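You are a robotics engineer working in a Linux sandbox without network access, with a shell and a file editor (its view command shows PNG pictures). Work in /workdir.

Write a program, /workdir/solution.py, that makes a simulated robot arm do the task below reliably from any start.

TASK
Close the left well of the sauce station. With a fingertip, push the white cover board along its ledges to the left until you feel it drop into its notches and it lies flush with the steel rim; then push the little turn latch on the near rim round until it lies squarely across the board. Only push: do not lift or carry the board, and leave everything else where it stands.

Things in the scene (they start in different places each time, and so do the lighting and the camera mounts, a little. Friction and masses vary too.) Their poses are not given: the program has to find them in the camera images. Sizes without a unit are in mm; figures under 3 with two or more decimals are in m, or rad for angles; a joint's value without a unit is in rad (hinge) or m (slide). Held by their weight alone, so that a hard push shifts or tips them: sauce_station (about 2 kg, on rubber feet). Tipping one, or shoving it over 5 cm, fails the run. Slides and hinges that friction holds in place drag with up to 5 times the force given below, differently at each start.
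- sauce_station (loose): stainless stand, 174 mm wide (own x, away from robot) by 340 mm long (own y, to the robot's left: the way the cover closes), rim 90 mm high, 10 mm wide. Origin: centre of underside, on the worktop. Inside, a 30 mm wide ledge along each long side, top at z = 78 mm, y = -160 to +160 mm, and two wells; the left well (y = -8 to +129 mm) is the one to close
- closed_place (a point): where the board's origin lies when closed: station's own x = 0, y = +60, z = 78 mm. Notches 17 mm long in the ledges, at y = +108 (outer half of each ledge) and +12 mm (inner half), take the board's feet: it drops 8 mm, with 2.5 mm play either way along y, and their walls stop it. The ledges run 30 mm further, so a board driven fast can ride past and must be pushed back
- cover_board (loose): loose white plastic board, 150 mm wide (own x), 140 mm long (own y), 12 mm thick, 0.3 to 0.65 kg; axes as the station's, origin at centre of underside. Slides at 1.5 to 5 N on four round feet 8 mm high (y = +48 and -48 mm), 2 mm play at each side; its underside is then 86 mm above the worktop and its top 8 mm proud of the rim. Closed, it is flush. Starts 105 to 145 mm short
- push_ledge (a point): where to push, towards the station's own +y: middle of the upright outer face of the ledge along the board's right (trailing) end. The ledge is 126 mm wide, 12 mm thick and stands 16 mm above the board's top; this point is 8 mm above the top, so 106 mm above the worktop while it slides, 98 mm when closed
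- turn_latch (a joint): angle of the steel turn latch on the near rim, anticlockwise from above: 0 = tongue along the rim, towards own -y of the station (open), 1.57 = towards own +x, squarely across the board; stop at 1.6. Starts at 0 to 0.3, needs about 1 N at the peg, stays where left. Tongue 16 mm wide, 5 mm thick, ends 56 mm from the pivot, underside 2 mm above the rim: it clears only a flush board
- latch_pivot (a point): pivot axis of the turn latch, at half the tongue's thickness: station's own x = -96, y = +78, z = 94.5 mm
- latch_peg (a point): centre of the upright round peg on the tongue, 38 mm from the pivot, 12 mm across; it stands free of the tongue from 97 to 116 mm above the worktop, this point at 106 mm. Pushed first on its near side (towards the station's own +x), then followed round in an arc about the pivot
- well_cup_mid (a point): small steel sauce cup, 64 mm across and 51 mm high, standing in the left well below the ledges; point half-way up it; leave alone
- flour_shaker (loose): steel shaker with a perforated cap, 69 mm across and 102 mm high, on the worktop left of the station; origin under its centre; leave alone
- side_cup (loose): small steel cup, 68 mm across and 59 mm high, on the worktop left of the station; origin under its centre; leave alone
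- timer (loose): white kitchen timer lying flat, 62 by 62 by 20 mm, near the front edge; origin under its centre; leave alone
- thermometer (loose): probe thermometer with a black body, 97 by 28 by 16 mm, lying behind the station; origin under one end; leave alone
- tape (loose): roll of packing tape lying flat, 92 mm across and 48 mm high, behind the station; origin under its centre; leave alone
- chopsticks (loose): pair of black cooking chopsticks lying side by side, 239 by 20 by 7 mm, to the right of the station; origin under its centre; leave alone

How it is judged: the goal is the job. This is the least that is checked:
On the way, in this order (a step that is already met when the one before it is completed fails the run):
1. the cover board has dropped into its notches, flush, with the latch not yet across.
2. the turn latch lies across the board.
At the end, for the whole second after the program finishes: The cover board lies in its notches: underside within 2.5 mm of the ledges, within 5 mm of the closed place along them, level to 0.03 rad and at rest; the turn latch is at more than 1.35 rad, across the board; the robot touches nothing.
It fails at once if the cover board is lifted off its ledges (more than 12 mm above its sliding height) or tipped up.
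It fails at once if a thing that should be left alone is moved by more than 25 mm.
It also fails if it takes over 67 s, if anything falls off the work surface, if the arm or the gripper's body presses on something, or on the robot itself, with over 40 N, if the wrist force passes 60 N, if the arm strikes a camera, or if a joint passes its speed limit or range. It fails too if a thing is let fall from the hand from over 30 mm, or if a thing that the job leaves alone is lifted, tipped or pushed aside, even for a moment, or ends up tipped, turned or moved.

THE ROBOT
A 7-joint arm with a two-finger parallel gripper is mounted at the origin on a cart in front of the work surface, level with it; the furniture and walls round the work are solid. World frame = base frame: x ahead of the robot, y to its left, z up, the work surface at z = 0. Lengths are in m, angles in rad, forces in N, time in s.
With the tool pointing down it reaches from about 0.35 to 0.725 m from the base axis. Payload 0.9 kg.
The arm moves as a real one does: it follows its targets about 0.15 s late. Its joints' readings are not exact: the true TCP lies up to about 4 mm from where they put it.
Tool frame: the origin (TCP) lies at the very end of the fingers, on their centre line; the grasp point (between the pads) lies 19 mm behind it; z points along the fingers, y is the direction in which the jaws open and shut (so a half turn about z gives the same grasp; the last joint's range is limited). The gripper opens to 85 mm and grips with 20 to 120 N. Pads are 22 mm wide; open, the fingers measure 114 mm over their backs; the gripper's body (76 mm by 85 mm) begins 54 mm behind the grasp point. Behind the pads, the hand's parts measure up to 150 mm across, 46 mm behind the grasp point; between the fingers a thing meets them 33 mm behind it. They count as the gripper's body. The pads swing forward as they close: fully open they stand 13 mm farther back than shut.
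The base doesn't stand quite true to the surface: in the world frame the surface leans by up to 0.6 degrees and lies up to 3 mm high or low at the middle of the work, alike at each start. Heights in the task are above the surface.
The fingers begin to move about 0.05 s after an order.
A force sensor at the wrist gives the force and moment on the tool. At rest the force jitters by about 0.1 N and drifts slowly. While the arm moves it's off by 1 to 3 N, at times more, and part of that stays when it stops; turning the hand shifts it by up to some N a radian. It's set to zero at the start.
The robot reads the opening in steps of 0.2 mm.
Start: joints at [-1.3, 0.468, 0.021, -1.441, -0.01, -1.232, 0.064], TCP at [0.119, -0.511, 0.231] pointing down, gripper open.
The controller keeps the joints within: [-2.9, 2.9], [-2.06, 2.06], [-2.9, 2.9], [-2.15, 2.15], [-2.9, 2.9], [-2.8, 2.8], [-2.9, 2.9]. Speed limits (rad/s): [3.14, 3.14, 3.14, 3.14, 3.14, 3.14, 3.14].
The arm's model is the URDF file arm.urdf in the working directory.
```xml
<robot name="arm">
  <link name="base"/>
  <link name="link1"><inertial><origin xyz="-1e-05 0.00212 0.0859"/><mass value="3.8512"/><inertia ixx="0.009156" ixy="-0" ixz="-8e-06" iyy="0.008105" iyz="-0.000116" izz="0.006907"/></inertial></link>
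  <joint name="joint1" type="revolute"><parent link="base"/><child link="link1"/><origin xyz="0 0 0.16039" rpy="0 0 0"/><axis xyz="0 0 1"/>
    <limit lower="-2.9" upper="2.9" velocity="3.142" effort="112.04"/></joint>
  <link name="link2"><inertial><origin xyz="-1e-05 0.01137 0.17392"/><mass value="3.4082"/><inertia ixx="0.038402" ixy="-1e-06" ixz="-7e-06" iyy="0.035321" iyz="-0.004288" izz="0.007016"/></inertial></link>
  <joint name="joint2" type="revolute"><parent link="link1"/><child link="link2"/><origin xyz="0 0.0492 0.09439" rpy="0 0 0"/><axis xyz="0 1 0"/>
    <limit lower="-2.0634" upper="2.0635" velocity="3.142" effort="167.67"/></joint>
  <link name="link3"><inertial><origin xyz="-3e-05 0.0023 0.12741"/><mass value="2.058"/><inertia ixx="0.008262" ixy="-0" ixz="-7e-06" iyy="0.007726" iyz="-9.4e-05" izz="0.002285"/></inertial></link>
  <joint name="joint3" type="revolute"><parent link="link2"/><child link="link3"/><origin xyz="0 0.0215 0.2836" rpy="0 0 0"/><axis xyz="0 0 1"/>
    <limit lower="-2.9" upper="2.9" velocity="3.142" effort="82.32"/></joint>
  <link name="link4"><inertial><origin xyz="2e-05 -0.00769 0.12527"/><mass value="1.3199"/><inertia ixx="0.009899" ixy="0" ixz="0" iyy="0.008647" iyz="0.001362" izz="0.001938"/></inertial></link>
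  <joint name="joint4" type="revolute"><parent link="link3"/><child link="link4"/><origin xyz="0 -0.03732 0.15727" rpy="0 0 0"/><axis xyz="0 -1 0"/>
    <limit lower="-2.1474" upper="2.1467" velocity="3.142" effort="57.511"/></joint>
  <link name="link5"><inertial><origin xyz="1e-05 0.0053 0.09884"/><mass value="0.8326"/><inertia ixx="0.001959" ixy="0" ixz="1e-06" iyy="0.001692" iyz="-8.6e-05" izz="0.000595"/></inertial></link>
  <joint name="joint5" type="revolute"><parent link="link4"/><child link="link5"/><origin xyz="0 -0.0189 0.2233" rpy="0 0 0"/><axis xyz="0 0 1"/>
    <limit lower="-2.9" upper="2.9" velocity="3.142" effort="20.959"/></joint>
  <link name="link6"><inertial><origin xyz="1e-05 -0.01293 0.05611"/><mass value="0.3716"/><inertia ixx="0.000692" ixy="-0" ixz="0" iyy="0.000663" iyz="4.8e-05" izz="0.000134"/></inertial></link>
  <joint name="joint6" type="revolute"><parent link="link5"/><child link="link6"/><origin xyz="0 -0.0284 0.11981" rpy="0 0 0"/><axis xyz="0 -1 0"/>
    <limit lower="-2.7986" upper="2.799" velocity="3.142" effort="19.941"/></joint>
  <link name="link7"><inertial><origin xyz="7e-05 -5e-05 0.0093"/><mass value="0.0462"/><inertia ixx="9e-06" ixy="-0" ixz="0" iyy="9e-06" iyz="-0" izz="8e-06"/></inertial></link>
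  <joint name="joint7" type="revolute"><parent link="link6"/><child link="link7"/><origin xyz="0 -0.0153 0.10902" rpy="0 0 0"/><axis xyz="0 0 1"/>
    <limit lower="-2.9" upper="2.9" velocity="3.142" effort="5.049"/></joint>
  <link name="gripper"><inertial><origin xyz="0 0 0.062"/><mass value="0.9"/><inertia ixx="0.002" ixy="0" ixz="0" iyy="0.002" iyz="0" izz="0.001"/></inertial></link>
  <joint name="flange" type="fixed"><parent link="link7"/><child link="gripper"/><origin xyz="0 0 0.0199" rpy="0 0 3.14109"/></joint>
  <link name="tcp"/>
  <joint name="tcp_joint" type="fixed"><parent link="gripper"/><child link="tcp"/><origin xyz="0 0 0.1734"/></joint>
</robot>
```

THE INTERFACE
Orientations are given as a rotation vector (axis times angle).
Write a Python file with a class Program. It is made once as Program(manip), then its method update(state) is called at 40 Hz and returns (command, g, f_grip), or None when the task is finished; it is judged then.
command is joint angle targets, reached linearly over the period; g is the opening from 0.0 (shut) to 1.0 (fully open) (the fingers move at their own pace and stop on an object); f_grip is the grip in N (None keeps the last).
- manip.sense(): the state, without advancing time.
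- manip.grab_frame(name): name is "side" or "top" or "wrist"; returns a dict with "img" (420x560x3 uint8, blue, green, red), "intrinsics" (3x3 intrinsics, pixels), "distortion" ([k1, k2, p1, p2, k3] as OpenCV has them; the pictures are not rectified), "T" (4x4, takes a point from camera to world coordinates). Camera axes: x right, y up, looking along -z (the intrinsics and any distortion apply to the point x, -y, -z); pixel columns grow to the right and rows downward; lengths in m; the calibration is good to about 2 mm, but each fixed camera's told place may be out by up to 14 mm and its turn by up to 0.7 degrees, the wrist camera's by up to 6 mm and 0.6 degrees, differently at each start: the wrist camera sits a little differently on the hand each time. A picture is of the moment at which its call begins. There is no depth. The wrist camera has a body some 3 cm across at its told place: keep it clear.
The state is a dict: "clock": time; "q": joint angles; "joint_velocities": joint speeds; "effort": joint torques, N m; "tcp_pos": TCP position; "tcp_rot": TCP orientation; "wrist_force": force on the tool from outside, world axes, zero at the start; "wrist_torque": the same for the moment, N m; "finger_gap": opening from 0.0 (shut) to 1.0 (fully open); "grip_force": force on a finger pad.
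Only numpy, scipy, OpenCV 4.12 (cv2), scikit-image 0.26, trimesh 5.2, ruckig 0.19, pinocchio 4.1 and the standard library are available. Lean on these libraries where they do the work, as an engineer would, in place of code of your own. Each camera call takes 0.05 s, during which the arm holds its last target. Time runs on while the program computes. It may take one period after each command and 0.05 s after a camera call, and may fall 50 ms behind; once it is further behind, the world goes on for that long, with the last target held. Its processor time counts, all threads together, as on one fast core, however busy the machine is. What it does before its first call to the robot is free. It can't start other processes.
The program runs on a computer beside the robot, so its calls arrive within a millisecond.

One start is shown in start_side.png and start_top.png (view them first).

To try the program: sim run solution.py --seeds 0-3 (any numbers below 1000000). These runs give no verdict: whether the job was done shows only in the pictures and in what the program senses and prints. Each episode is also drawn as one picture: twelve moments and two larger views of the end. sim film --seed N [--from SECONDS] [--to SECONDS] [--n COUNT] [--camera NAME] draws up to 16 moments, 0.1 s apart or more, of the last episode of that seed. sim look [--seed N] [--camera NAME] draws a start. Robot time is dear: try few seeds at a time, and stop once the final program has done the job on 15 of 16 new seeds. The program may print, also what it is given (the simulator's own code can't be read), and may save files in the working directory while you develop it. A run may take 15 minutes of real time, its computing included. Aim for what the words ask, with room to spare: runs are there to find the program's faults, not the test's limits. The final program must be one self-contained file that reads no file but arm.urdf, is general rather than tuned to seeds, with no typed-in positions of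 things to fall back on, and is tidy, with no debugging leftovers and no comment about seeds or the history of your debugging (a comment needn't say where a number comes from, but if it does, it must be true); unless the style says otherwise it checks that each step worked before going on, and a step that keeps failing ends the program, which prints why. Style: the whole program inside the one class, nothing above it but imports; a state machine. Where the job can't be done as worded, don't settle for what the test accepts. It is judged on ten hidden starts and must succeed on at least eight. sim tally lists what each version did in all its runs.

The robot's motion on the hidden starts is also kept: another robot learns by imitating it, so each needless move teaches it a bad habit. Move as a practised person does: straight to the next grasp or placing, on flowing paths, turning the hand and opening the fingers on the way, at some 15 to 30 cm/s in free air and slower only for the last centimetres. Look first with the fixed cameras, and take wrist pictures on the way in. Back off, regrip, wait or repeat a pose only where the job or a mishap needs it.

View /workdir/start_side.png

View /workdir/start_top.png

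```bash
cd /workdir; ls -la; sim --help; sim run --help; sim look --help; nproc
```

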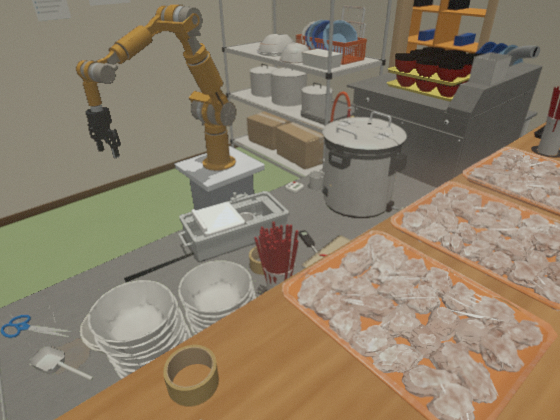

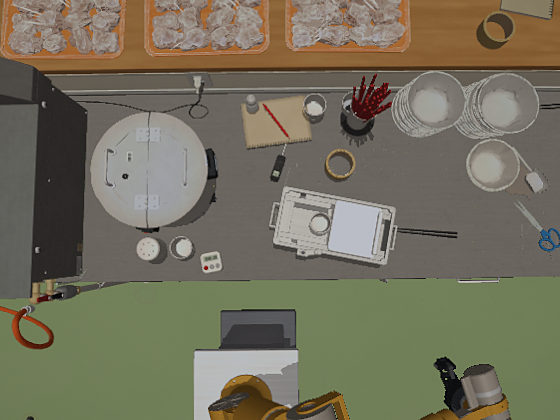

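```text
total 700
drwxr-xr-x  3 agent agent   4096 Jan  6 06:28 .
drwxr-xr-x 23 root  root    4096 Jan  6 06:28 ..
-rw-r--r--  1 agent agent   3454 Jan  1  1970 arm.urdf
drwxr-xr-x  2 agent agent   4096 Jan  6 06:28 pics
-rw-r--r--  1 agent agent 386652 Jan  1  1970 start_side.png
-rw-r--r--  1 agent agent 310525 Jan  1  1970 start_top.png
usage: sim [-h] {run,look,film,tally} ...

positional arguments:
  {run,look,film,tally}

options:
  -h, --help            show this help message and exit
usage: sim run [-h] [--seeds SEEDS] [--film] program

positional arguments:
  program

options:
  -h, --help     show this help message and exit
  --seeds SEEDS
  --film
usage: sim look [-h] [--seed SEED] [--camera CAMERA]

options:
  -h, --help       show this help message and exit
  --seed SEED
  --camera CAMERA
4
```

```bash
cd /workdir; mkdir -p data; cat > probe.py <<'E'
import numpy as np, pickle, time, glob
class Program:
    def __init__(s, m): s.m=m
    def update(s, st):
        d={n:s.m.grab_frame(n) for n in ("side","top","wrist")}; d['st']=st
        k=len(glob.glob('data/p*.pkl'))
        pickle.dump(d,open(f'data/p{k}.pkl','wb'))
        np.set_printoptions(precision=4,suppress=True)
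        if k==0:
          print(st)
          for n in ("side","top","wrist"): print(n,d[n]['intrinsics'],d[n]['distortion'],d[n]['T'])
        return None
E
sim run probe.py --seeds 0-5; ls data pics; sim tally
```

```text
seed 0: ran (1.45 s)
  peaks (forces smoothed over 0.04 s; joint_speed as a share of its limit): {'wrist_N': 0.05, 'joint_speed': 0.0}
seed 1: ran (1.45 s)
  peaks (forces smoothed over 0.04 s; joint_speed as a share of its limit): {'wrist_N': 0.05, 'joint_speed': 0.0}
seed 2: ran (1.45 s)
  peaks (forces smoothed over 0.04 s; joint_speed as a share of its limit): {'wrist_N': 0.05, 'joint_speed': 0.0}
  printed:
    {'clock': 0.0, 'q': array([-1.2995,  0.4691,  0.0206, -1.442 , -0.0097, -1.232 ,  0.0644]), 'joint_velocities': array([ 0.0006,  0.    ,  0.0007,  0.0042,  0.0004,  0.0009, -0.0001]), 'effort': array([ -0.0064, -21.2051,  -0.9065,  10.5863,  -0.4869,   0.0126,
            -0.0008]), 'tcp_pos': array([ 0.1191, -0.511 ,  0.2307]), 'tcp_rot': array([-2.46  ,  1.9526,  0.0016]), 'wrist_force': array([0., 0., 0.]), 'wrist_torque': array([ 0.0013,  0.0067, -0.0037]), 'grip_force': 0.0, 'finger_gap': 0.9992037470725995}
    side [[390.0027   0.     279.0131]
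     [  0.     390.0027 212.9941]
     [  0.       0.       1.    ]] [-0.0144  0.      0.      0.      0.    ] [[ 0.6483 -0.3973  0.6495  1.4852]
     [ 0.7614  0.3426 -0.5504 -0.8529]
     [-0.0038  0.8513  0.5246  0.8077]
     [ 0.      0.      0.      1.    ]]
    top [[448.1715   0.     280.8588]
     [  0.     448.1715 204.8373]
     [  0.       0.       1.    ]] [-0.0256  0.      0.      0.      0.    ] [[-0.0306  0.9932 -0.112   0.4407]
     [-0.9994 -0.0319 -0.0105 -0.1327]
     [-0.014   0.1116  0.9937  1.4282]
     [ 0.      0.      0.      1.    ]]
    wrist [[322.2083   0.     280.5068]
     [  0.     322.2083 207.7565]
     [  0.       0.       1.    ]] [0.0075 0.     0.     0.     0.    ] [[-0.9737  0.2189  0.0626  0.1238]
     [-0.2277 -0.9356 -0.27   -0.5821]
     [-0.0006 -0.2771  0.9608  0.3731]
     [ 0.      0.      0.      1.    ]]
seed 3: ran (1.45 s)
  peaks (forces smoothed over 0.04 s; joint_speed as a share of its limit): {'wrist_N': 0.05, 'joint_speed': 0.0}
seed 4: ran (1.45 s)
  peaks (forces smoothed over 0.04 s; joint_speed as a share of its limit): {'wrist_N': 0.05, 'joint_speed': 0.0}
seed 5: ran (1.45 s)
  peaks (forces smoothed over 0.04 s; joint_speed as a share of its limit): {'wrist_N': 0.05, 'joint_speed': 0.0}
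6 run
data:
p0.pkl
p1.pkl
p2.pkl
p3.pkl
p4.pkl
p5.pkl

pics:
version 1, probe.py: 6 runs, on seeds 0-5; peak wrist force 0 N, highest fall 0 mm, largest shift of a thing to be left alone 0 mm
The program as it stands hasn't run.
```

```bash
cd /workdir; cat > v.py <<'E'
import pickle,cv2,numpy as np
D=[pickle.load(open(f'data/p{k}.pkl','rb')) for k in range(6)]
for n,(x0,y0,w,h) in dict(top=(200,140,260,170),side=(130,160,220,140)).items():
    t=[cv2.resize(d[n]['img'][y0:y0+h,x0:x0+w],None,fx=3.5,fy=3.5,interpolation=cv2.INTER_CUBIC) for d in D]
    cv2.imwrite(f'data/{n}.png',np.vstack([np.hstack(t[i:i+2]) for i in (0,2,4)]))
cv2.imwrite('data/wrist.png',np.hstack([D[0]['wrist']['img'],D[1]['wrist']['img']]))
from scipy.spatial.transform import Rotation as R
np.set_printoptions(precision=4,suppress=True)
for d in D:
    T=np.eye(4);T[:3,:3]=R.from_rotvec(d['st']['tcp_rot']).as_matrix();T[:3,3]=d['st']['tcp_pos']
    print(np.linalg.inv(T)@d['wrist']['T'], d['top']['T'][:3,3],d['side']['T'][:3,3],d['wrist']['intrinsics'][0],d['wrist']['distortion'])
print(T)
E
python3 v.py
```

View /workdir/data/top.png

View /workdir/data/side.png

View /workdir/data/wrist.png

```text
[[ 0.0008  0.9612  0.2759  0.0701]
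 [ 1.     -0.0009  0.0003  0.0116]
 [ 0.0005  0.2759 -0.9612 -0.1425]
 [ 0.      0.      0.      1.    ]] [ 0.4407 -0.1327  1.4282] [ 1.4852 -0.8529  0.8077] [322.2083   0.     280.5068] [0.0075 0.     0.     0.     0.    ]
[[ 0.0008  0.9612  0.2758  0.0701]
 [ 1.     -0.0009  0.0002  0.0115]
 [ 0.0005  0.2758 -0.9612 -0.1425]
 [ 0.      0.      0.      1.    ]] [ 0.4474 -0.1212  1.3904] [ 1.4779 -0.8528  0.8112] [322.2083   0.     280.5068] [0.0075 0.     0.     0.     0.    ]
[[ 0.0009  0.9612  0.2758  0.0701]
 [ 1.     -0.001   0.0002  0.0115]
 [ 0.0005  0.2758 -0.9612 -0.1425]
 [ 0.      0.      0.      1.    ]] [ 0.4575 -0.1136  1.4013] [ 1.4601 -0.8568  0.7871] [322.2083   0.     280.5068] [0.0075 0.     0.     0.     0.    ]
[[ 0.0009  0.9612  0.2758  0.0701]
 [ 1.     -0.0009  0.0002  0.0115]
 [ 0.0004  0.2758 -0.9612 -0.1425]
 [ 0.      0.      0.      1.    ]] [ 0.455  -0.1326  1.4214] [ 1.4596 -0.8518  0.8059] [322.2083   0.     280.5068] [0.0075 0.     0.     0.     0.    ]
[[ 0.0008  0.9612  0.2758  0.0701]
 [ 1.     -0.0009  0.0002  0.0115]
 [ 0.0005  0.2758 -0.9612 -0.1425]
 [ 0.      0.      0.      1.    ]] [ 0.4512 -0.1241  1.3835] [ 1.4666 -0.8543  0.812 ] [322.2083   0.     280.5068] [0.0075 0.     0.     0.     0.    ]
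[[ 0.0007  0.9612  0.2758  0.0701]
 [ 1.     -0.0008  0.0002  0.0115]
 [ 0.0005  0.2758 -0.9612 -0.1425]
 [ 0.      0.      0.      1.    ]] [ 0.4282 -0.1255  1.4159] [ 1.4845 -0.8637  0.8015] [322.2083   0.     280.5068] [0.0075 0.     0.     0.     0.    ]
[[ 0.227  -0.9739 -0.0002  0.1191]
 [-0.9739 -0.227   0.0014 -0.511 ]
 [-0.0014 -0.0001 -1.      0.2307]
 [ 0.      0.      0.      1.    ]]
```

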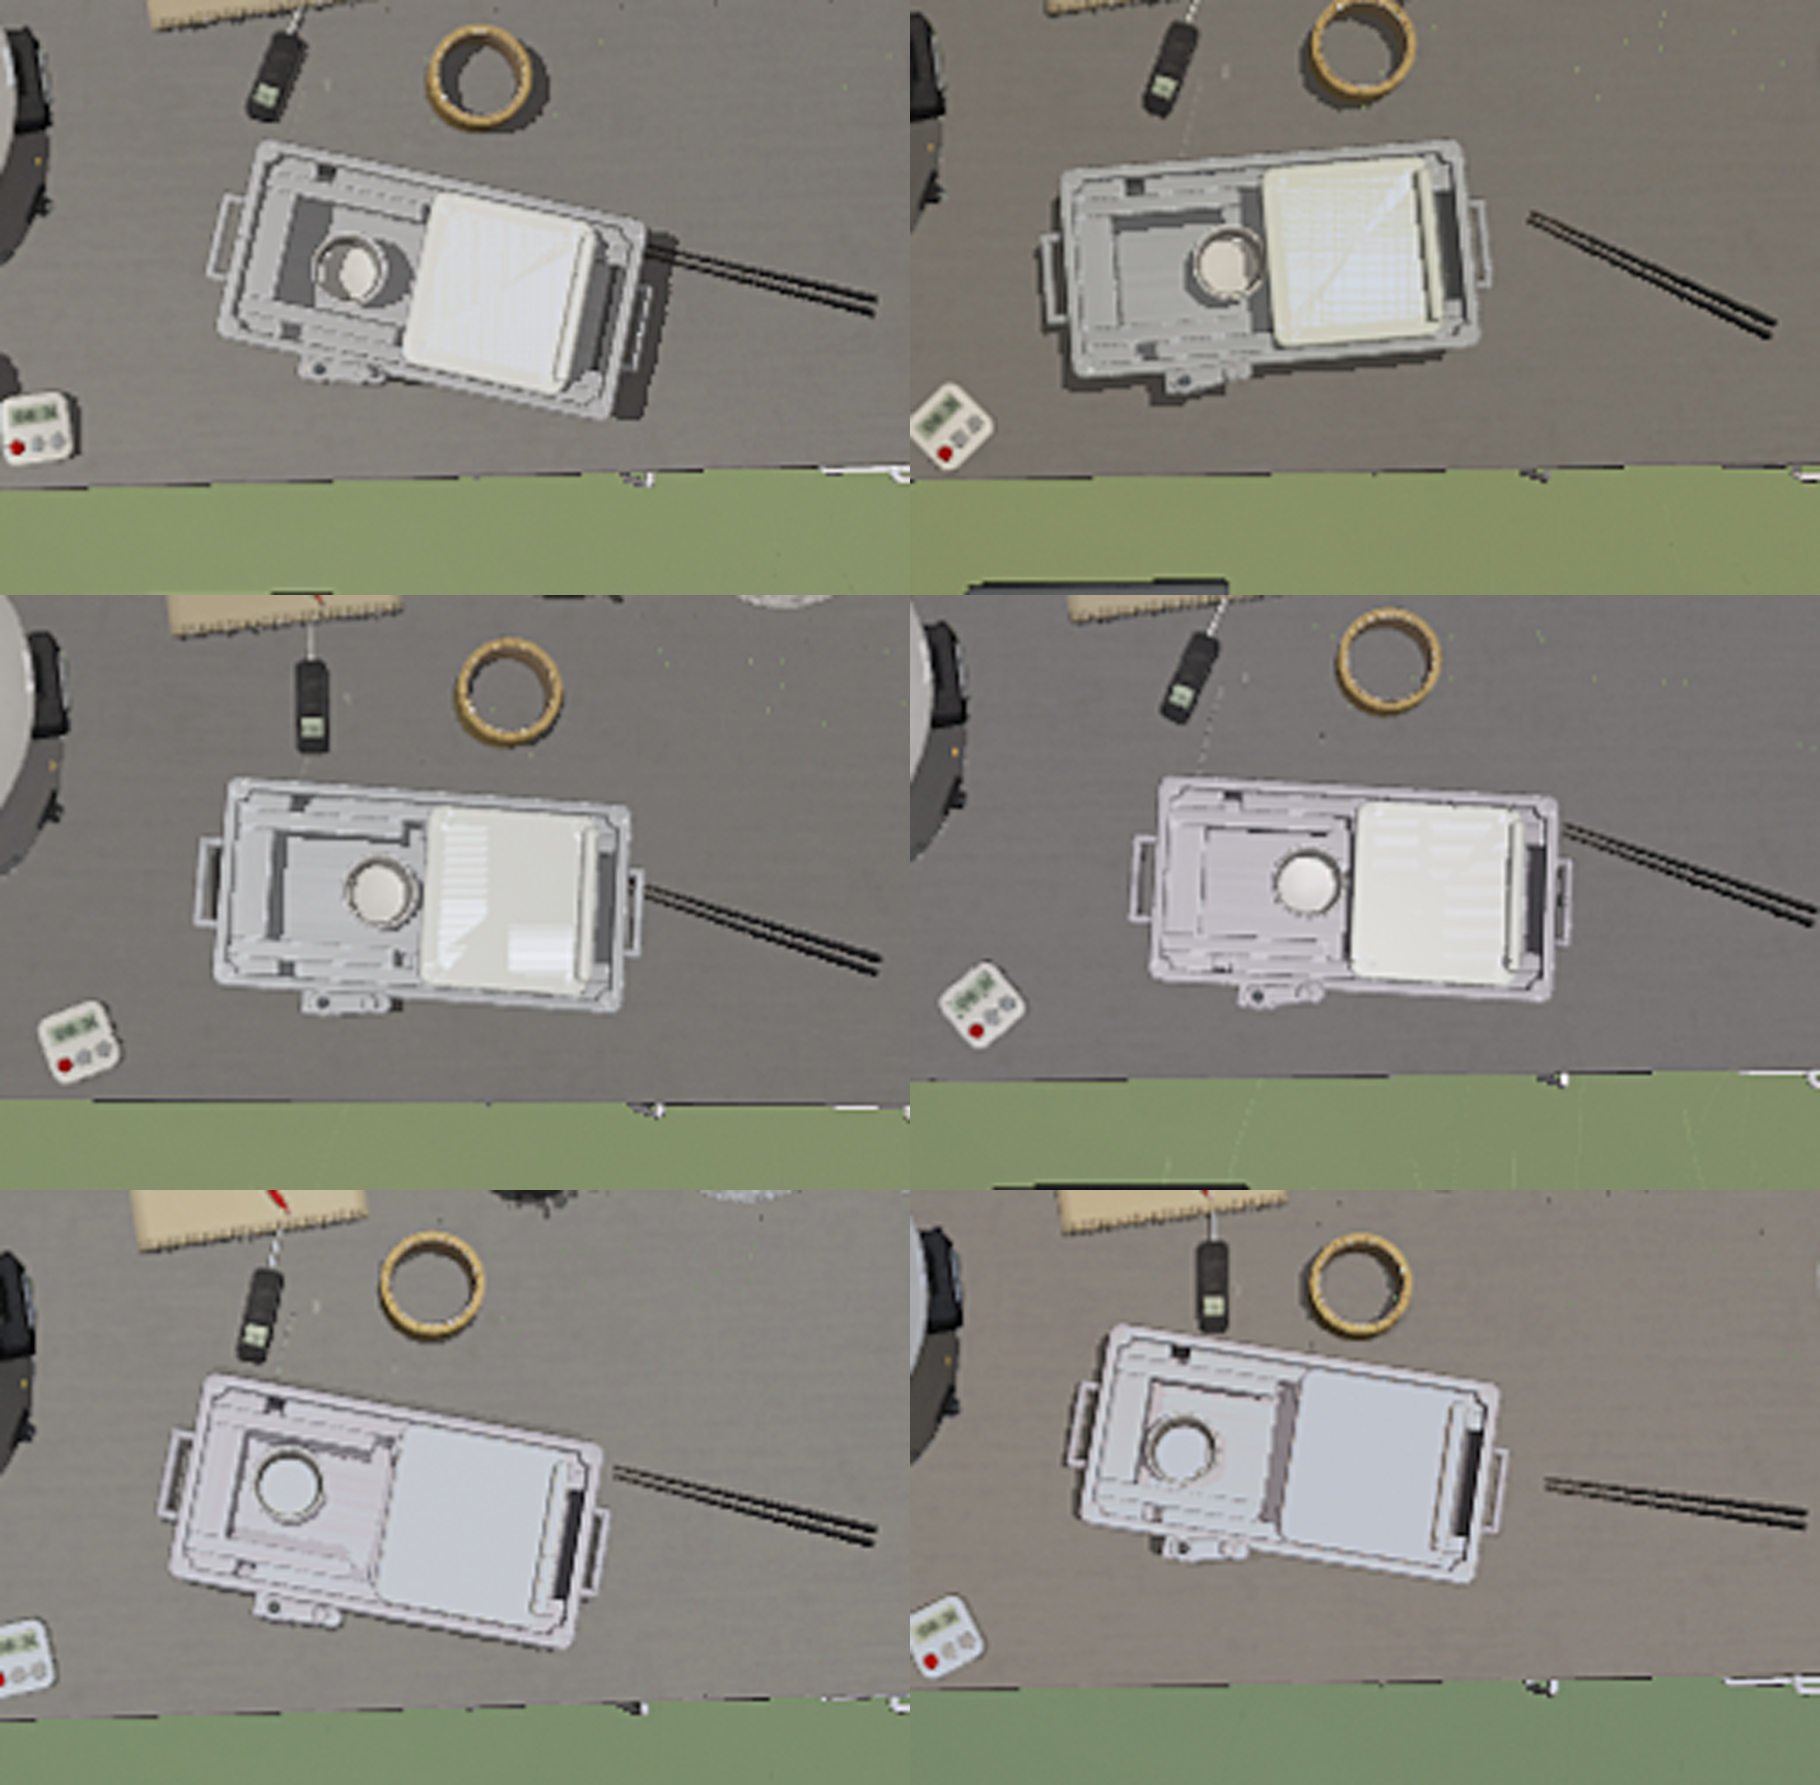

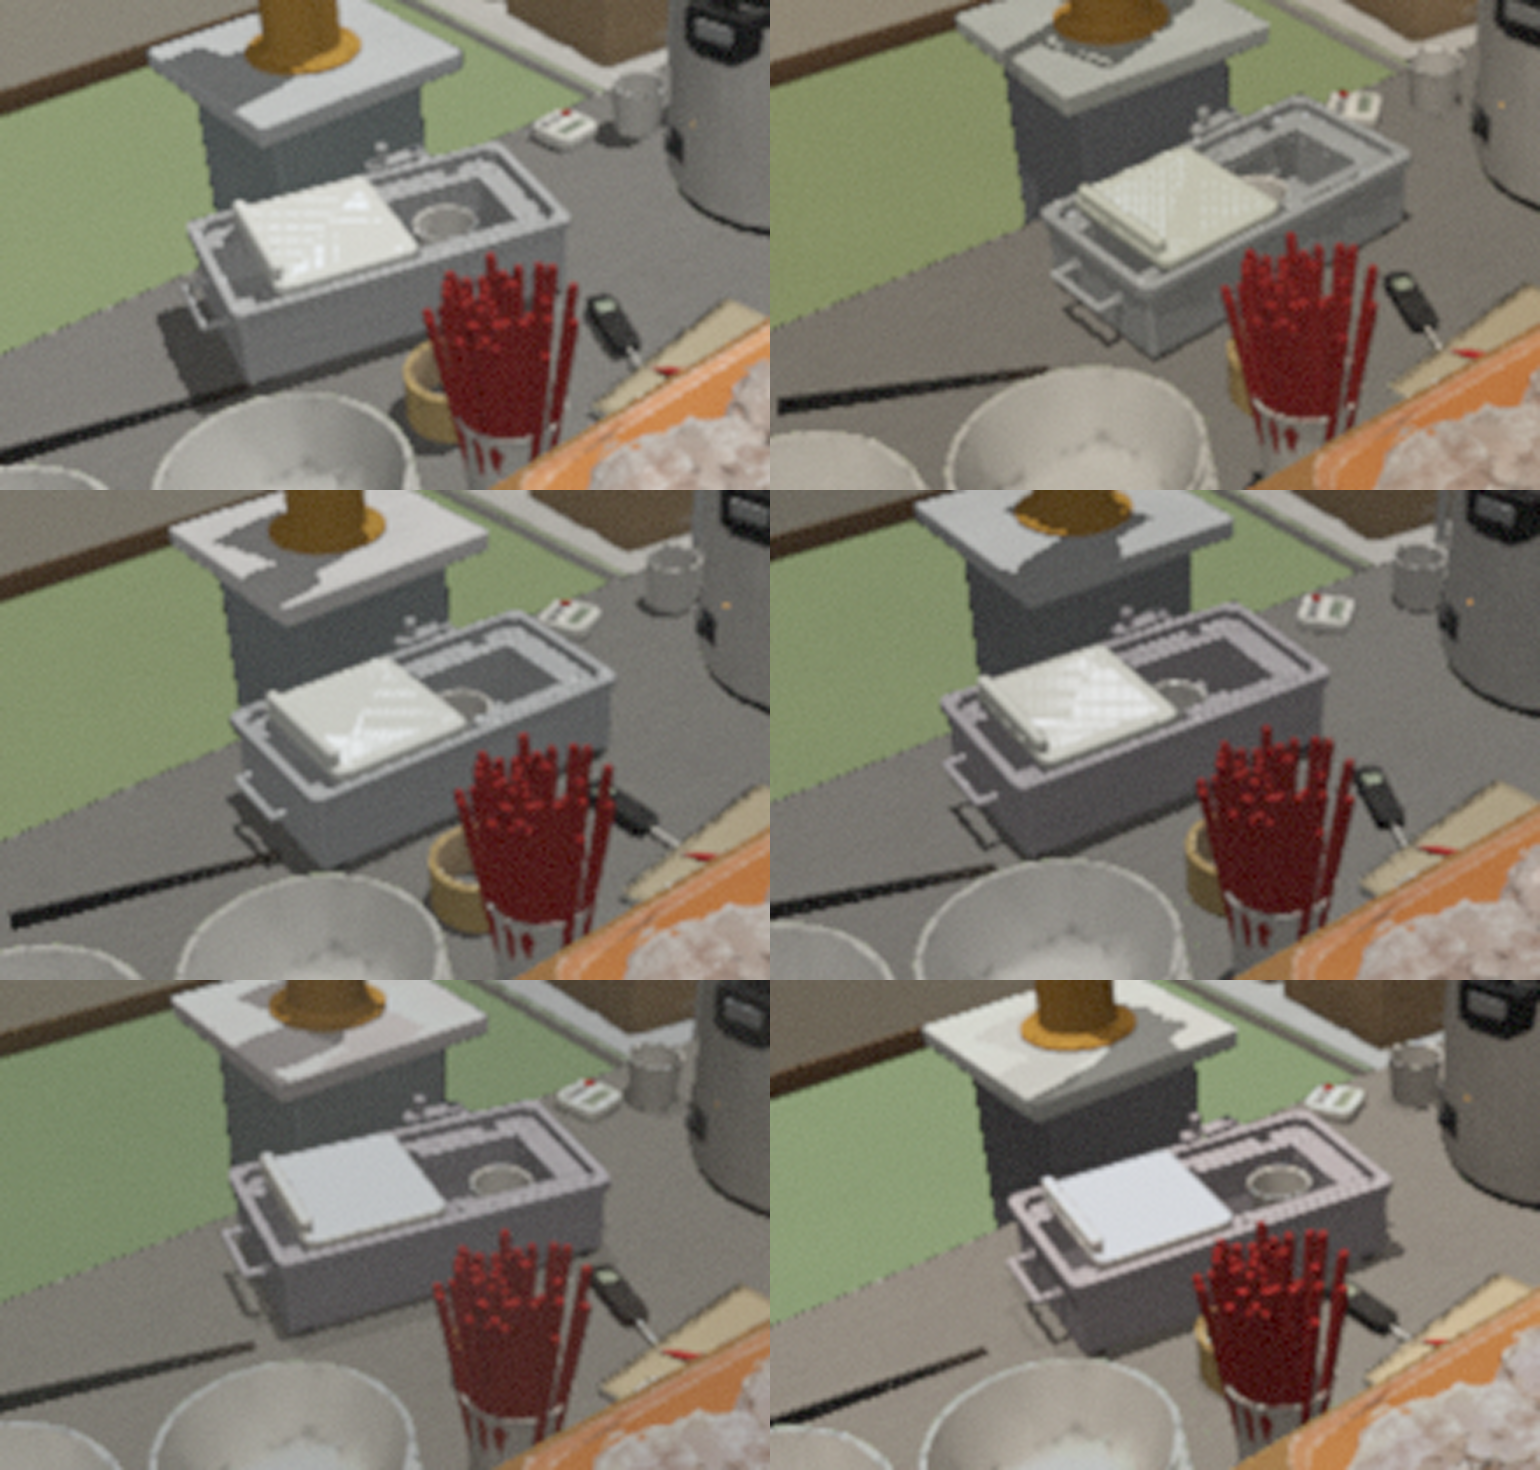

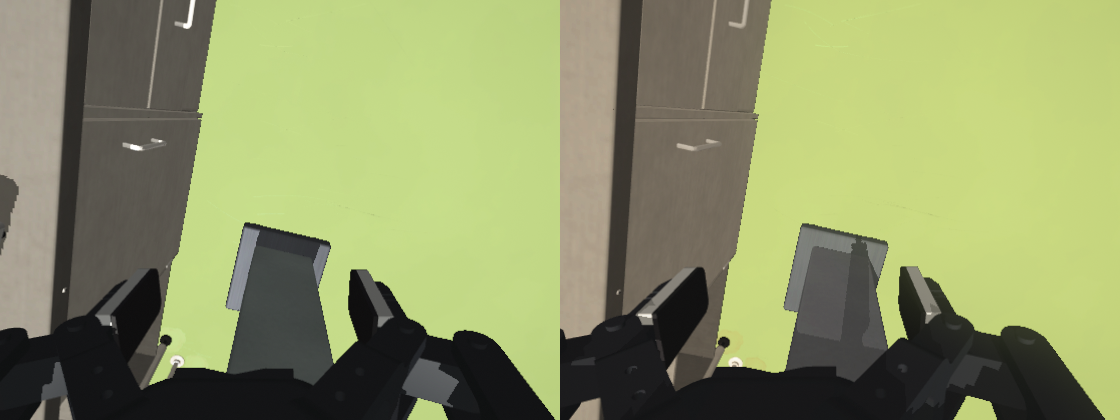

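```bash
cd /workdir; cat > probe2.py <<'E'
import numpy as np, pickle, cv2, pinocchio as pin, os
from scipy.spatial.transform import Rotation as R
def project(f,P):
    c=(P-f['T'][:3,3])@f['T'][:3,:3]; u=np.stack([c[...,0]/-c[...,2],c[...,1]/c[...,2]],-1)
    u=u*(1+f['distortion'][0]*(u**2).sum(-1,keepdims=True)); K=f['intrinsics']
    return u*[K[0,0],K[1,1]]+K[:2,2]
def find(f):
    res=.003; n=400; c=np.array([.5,0.])
    g=(np.mgrid[:n,:n].transpose(1,2,0)-n/2)*res+c
    uv=project(f,np.dstack([g,np.full((n,n),.09)])).astype('f4')
    o=cv2.remap(np.log(f['img'].min(2).astype('f4')+10),uv,None,cv2.INTER_LINEAR,borderMode=cv2.BORDER_REPLICATE)
    o=cv2.GaussianBlur(o,(0,0),1); out=[]
    w,l=58,113
    for a in np.arange(-36,37,2.):
        M=cv2.getRotationMatrix2D((n/2,n/2),-a,1); r=cv2.warpAffine(o,M,(n,n),borderMode=cv2.BORDER_REPLICATE)
        gx=cv2.blur(np.clip(cv2.Sobel(r,-1,0,1)/8,-.06,.06),(l,1)); gy=cv2.blur(np.clip(cv2.Sobel(r,-1,1,0)/8,-.06,.06),(1,w))
        s=(np.roll(gx,w//2,0)-np.roll(gx,-w//2,0)+np.roll(gy,56,1)-np.roll(gy,-57,1))/.24
        _,m,_,loc=cv2.minMaxLoc(s); p=cv2.invertAffineTransform(M)@[*loc,1]
        out.append((m,*((p[::-1]-n/2)*res+c),np.radians(a)))
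    return max(out)
class Program:
    def __init__(s,m):
        s.m=m; s.mod=pin.buildModelFromUrdf('arm.urdf'); s.d=s.mod.createData(); s.id=s.mod.getFrameId('tcp'); s.g=None
    def ik(s,p,yaw):
        Rd=R.from_euler('xz',[np.pi,yaw]).as_matrix()
        for _ in range(3):
            J=pin.computeFrameJacobian(s.mod,s.d,s.q,s.id,pin.LOCAL_WORLD_ALIGNED); M=pin.updateFramePlacement(s.mod,s.d,s.id)
            e=np.r_[p-M.translation,pin.log3(Rd@M.rotation.T)]; s.q=s.q+np.linalg.pinv(J)@e
        return s.q
    def run(s,st):
        s.q=st['q'].copy(); top=s.m.grab_frame('top'); L=[]
        def snap(): f=s.m.grab_frame('wrist'); f['st']=s.st; L.append(f)
        snap(); sc,x,y,a=find(top); print(sc,x,y,a)
        def W(u,v,z,t): return np.array([x+u*np.cos(a)-v*np.sin(a),y+u*np.sin(a)+v*np.cos(a),z,a+t])
        Rm=R.from_rotvec(st['tcp_rot']).as_matrix(); cur=np.r_[st['tcp_pos'],np.arctan2(Rm[1,0],Rm[0,0])]
        h=-np.pi/2
        for w,T in [(W(-.15,-.18,.24,h),1.5),(W(-.06,-.18,.21,h),.7),(W(0,-.18,.16,h),.7),(W(0,-.18,.13,h),.5),(W(0,-.02,.13,h),1),(W(-.08,0,.14,h),.7),(W(-.125,.04,.135,h),.7),(W(-.058,.06,.135,0),1.2),(W(-.058,.04,.19,0),.7)]:
            for t in np.linspace(0,1,int(T*40)):
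                p=cur+(w-cur)*(3*t*t-2*t**3); yield s.ik(p[:3],p[3]),0.,20
            cur=w
            for _ in range(8): yield s.q,0.,20
            snap()
        pickle.dump(dict(top=top,L=L,pose=(x,y,a)),open(f'data/f{x*1e4:.0f}.pkl','wb')); print(s.q)
    def update(s,st):
        s.st=st
        if s.g is None: s.g=s.run(st)
        return next(s.g,None)
E
python3 -c "
import probe2,pickle,time,numpy as np,cv2
ims=[]
for k in range(6):
    f=pickle.load(open(f'data/p{k}.pkl','rb'))['top'];t=time.time();r=probe2.find(f);print(np.round(r,3),time.time()-t)
    _,x,y,a=r;P=np.array([[x+u*np.cos(a)-v*np.sin(a),y+u*np.sin(a)+v*np.cos(a),.09] for u,v in [(-.087,-.17),(.087,-.17),(.087,.17),(-.087,.17)]])
    im=f['img'].copy();cv2.polylines(im,[probe2.project(f,P).round().astype('i4')],True,(0,0,255));ims.append(im)
cv2.imwrite('data/o.png',np.vstack([np.hstack(ims[:3]),np.hstack(ims[3:])]))
"
```

View /workdir/data/o.png

```text
[ 0.949  0.545 -0.243 -0.244] 0.1387951374053955
[ 0.956  0.536 -0.178  0.07 ] 0.13588595390319824
[ 0.953  0.544 -0.226 -0.07 ] 0.16304492950439453
[ 0.948  0.526 -0.266 -0.07 ] 0.15354275703430176
[ 0.938  0.52  -0.21  -0.209] 0.18211770057678223
[ 0.946  0.558 -0.208 -0.175] 0.16211485862731934
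```

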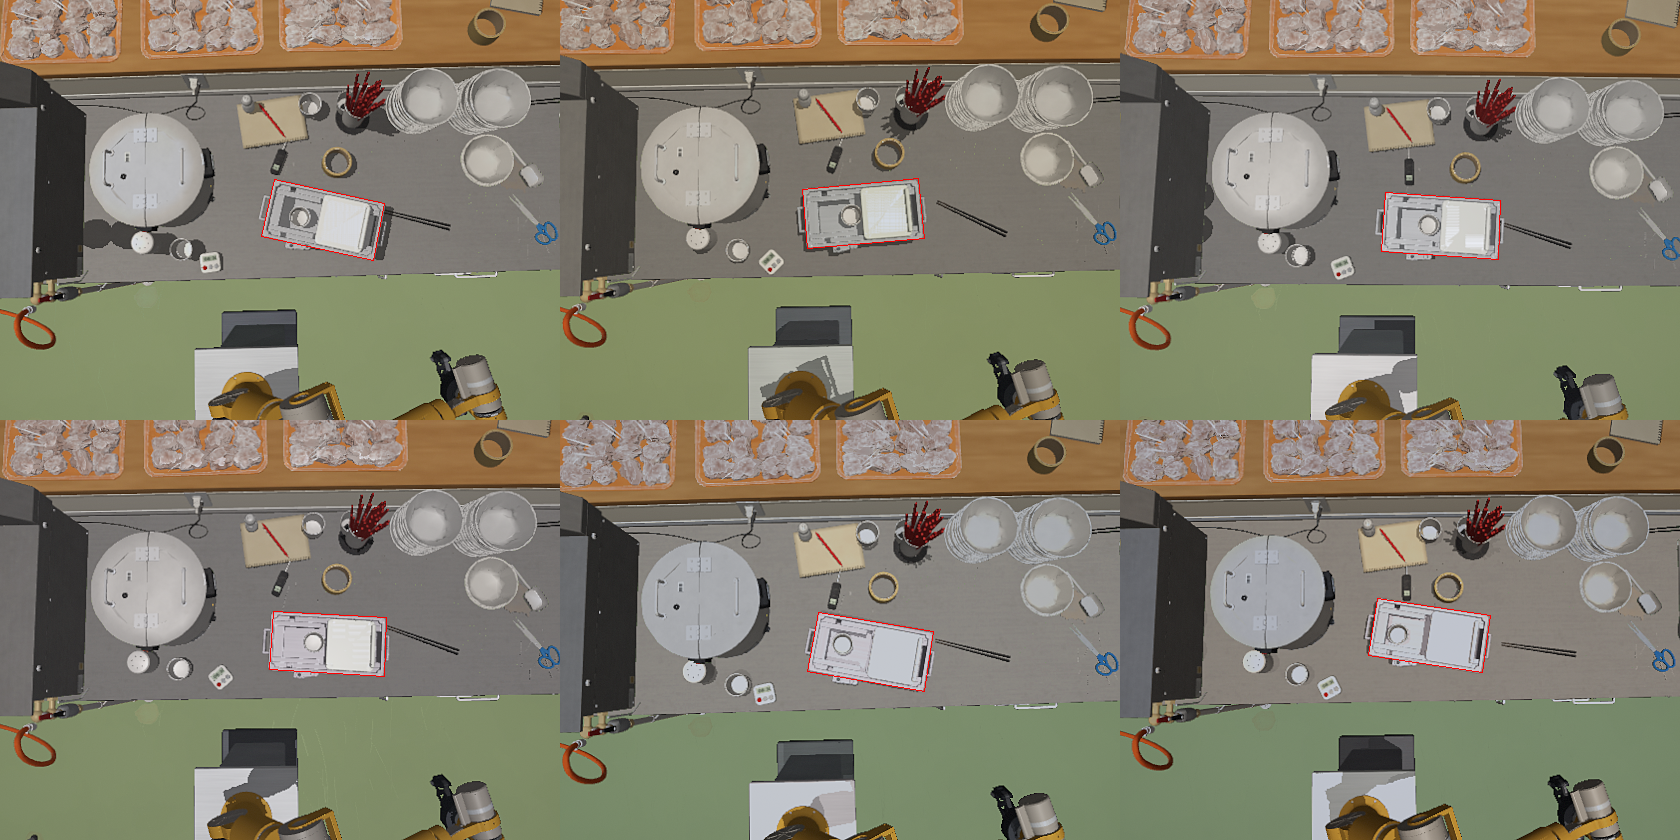

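```bash
cd /workdir; sim run probe2.py --seeds 0-2; cat > v2.py <<'E'
import pickle,glob,cv2,numpy as np
for k,n in enumerate(sorted(glob.glob('data/f*.pkl'))):
    L=[f['img'] for f in pickle.load(open(n,'rb'))['L'][1:]]
    cv2.imwrite(f'data/w{k}.png',np.vstack([np.hstack(L[i:i+3]) for i in (0,3,6)]))
E
python3 v2.py; ls data pics
```

View /workdir/data/w0.png

View /workdir/data/w1.png

View /workdir/data/w2.png

```text
seed 0: ran (11.44 s, 0.09 s of it while the program computed)
  peaks (forces smoothed over 0.04 s; joint_speed as a share of its limit): {'wrist_N': 0.81, 'joint_speed': 0.48}
  printed:
    0.9529703855514526 0.5443679058443937 -0.2256446075823285 -0.06981317007977318
    [-0.59209554  0.4503523   0.42597921 -1.61414161 -0.20110904 -1.1207331
     -0.04549539]
seed 1: ran (11.47 s, 0.12 s of it while the program computed)
  peaks (forces smoothed over 0.04 s; joint_speed as a share of its limit): {'wrist_N': 0.81, 'joint_speed': 0.48}
  printed:
    0.9559133052825928 0.5364977024801785 -0.17788737367690932 0.06981317007977318
    [-0.55607425  0.39638684  0.45192478 -1.70237508 -0.19165684 -1.08676408
     -0.11431668]
seed 2: ran (11.49 s, 0.14 s of it while the program computed)
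  peaks (forces smoothed over 0.04 s; joint_speed as a share of its limit): {'wrist_N': 0.84, 'joint_speed': 0.49}
  printed:
    0.9488382339477539 0.5445377375702264 -0.2429925717632653 -0.24434609527920614
    [-0.58070969  0.47474993  0.40316016 -1.57153041 -0.19903819 -1.13611663
      0.11146063]
seed 0 drawn, picture: /workdir/pics/film_9_0.png
seed 1 drawn, picture: /workdir/pics/film_9_1.png
seed 2 drawn, picture: /workdir/pics/film_9_2.png
3 run
data:
f5365.pkl
f5444.pkl
f5445.pkl
o.png
p0.pkl
p1.pkl
p2.pkl
p3.pkl
p4.pkl
p5.pkl
side.png
top.png
w0.png
w1.png
w2.png
wrist.png

pics:
film_9_0.png
film_9_1.png
film_9_2.png
```

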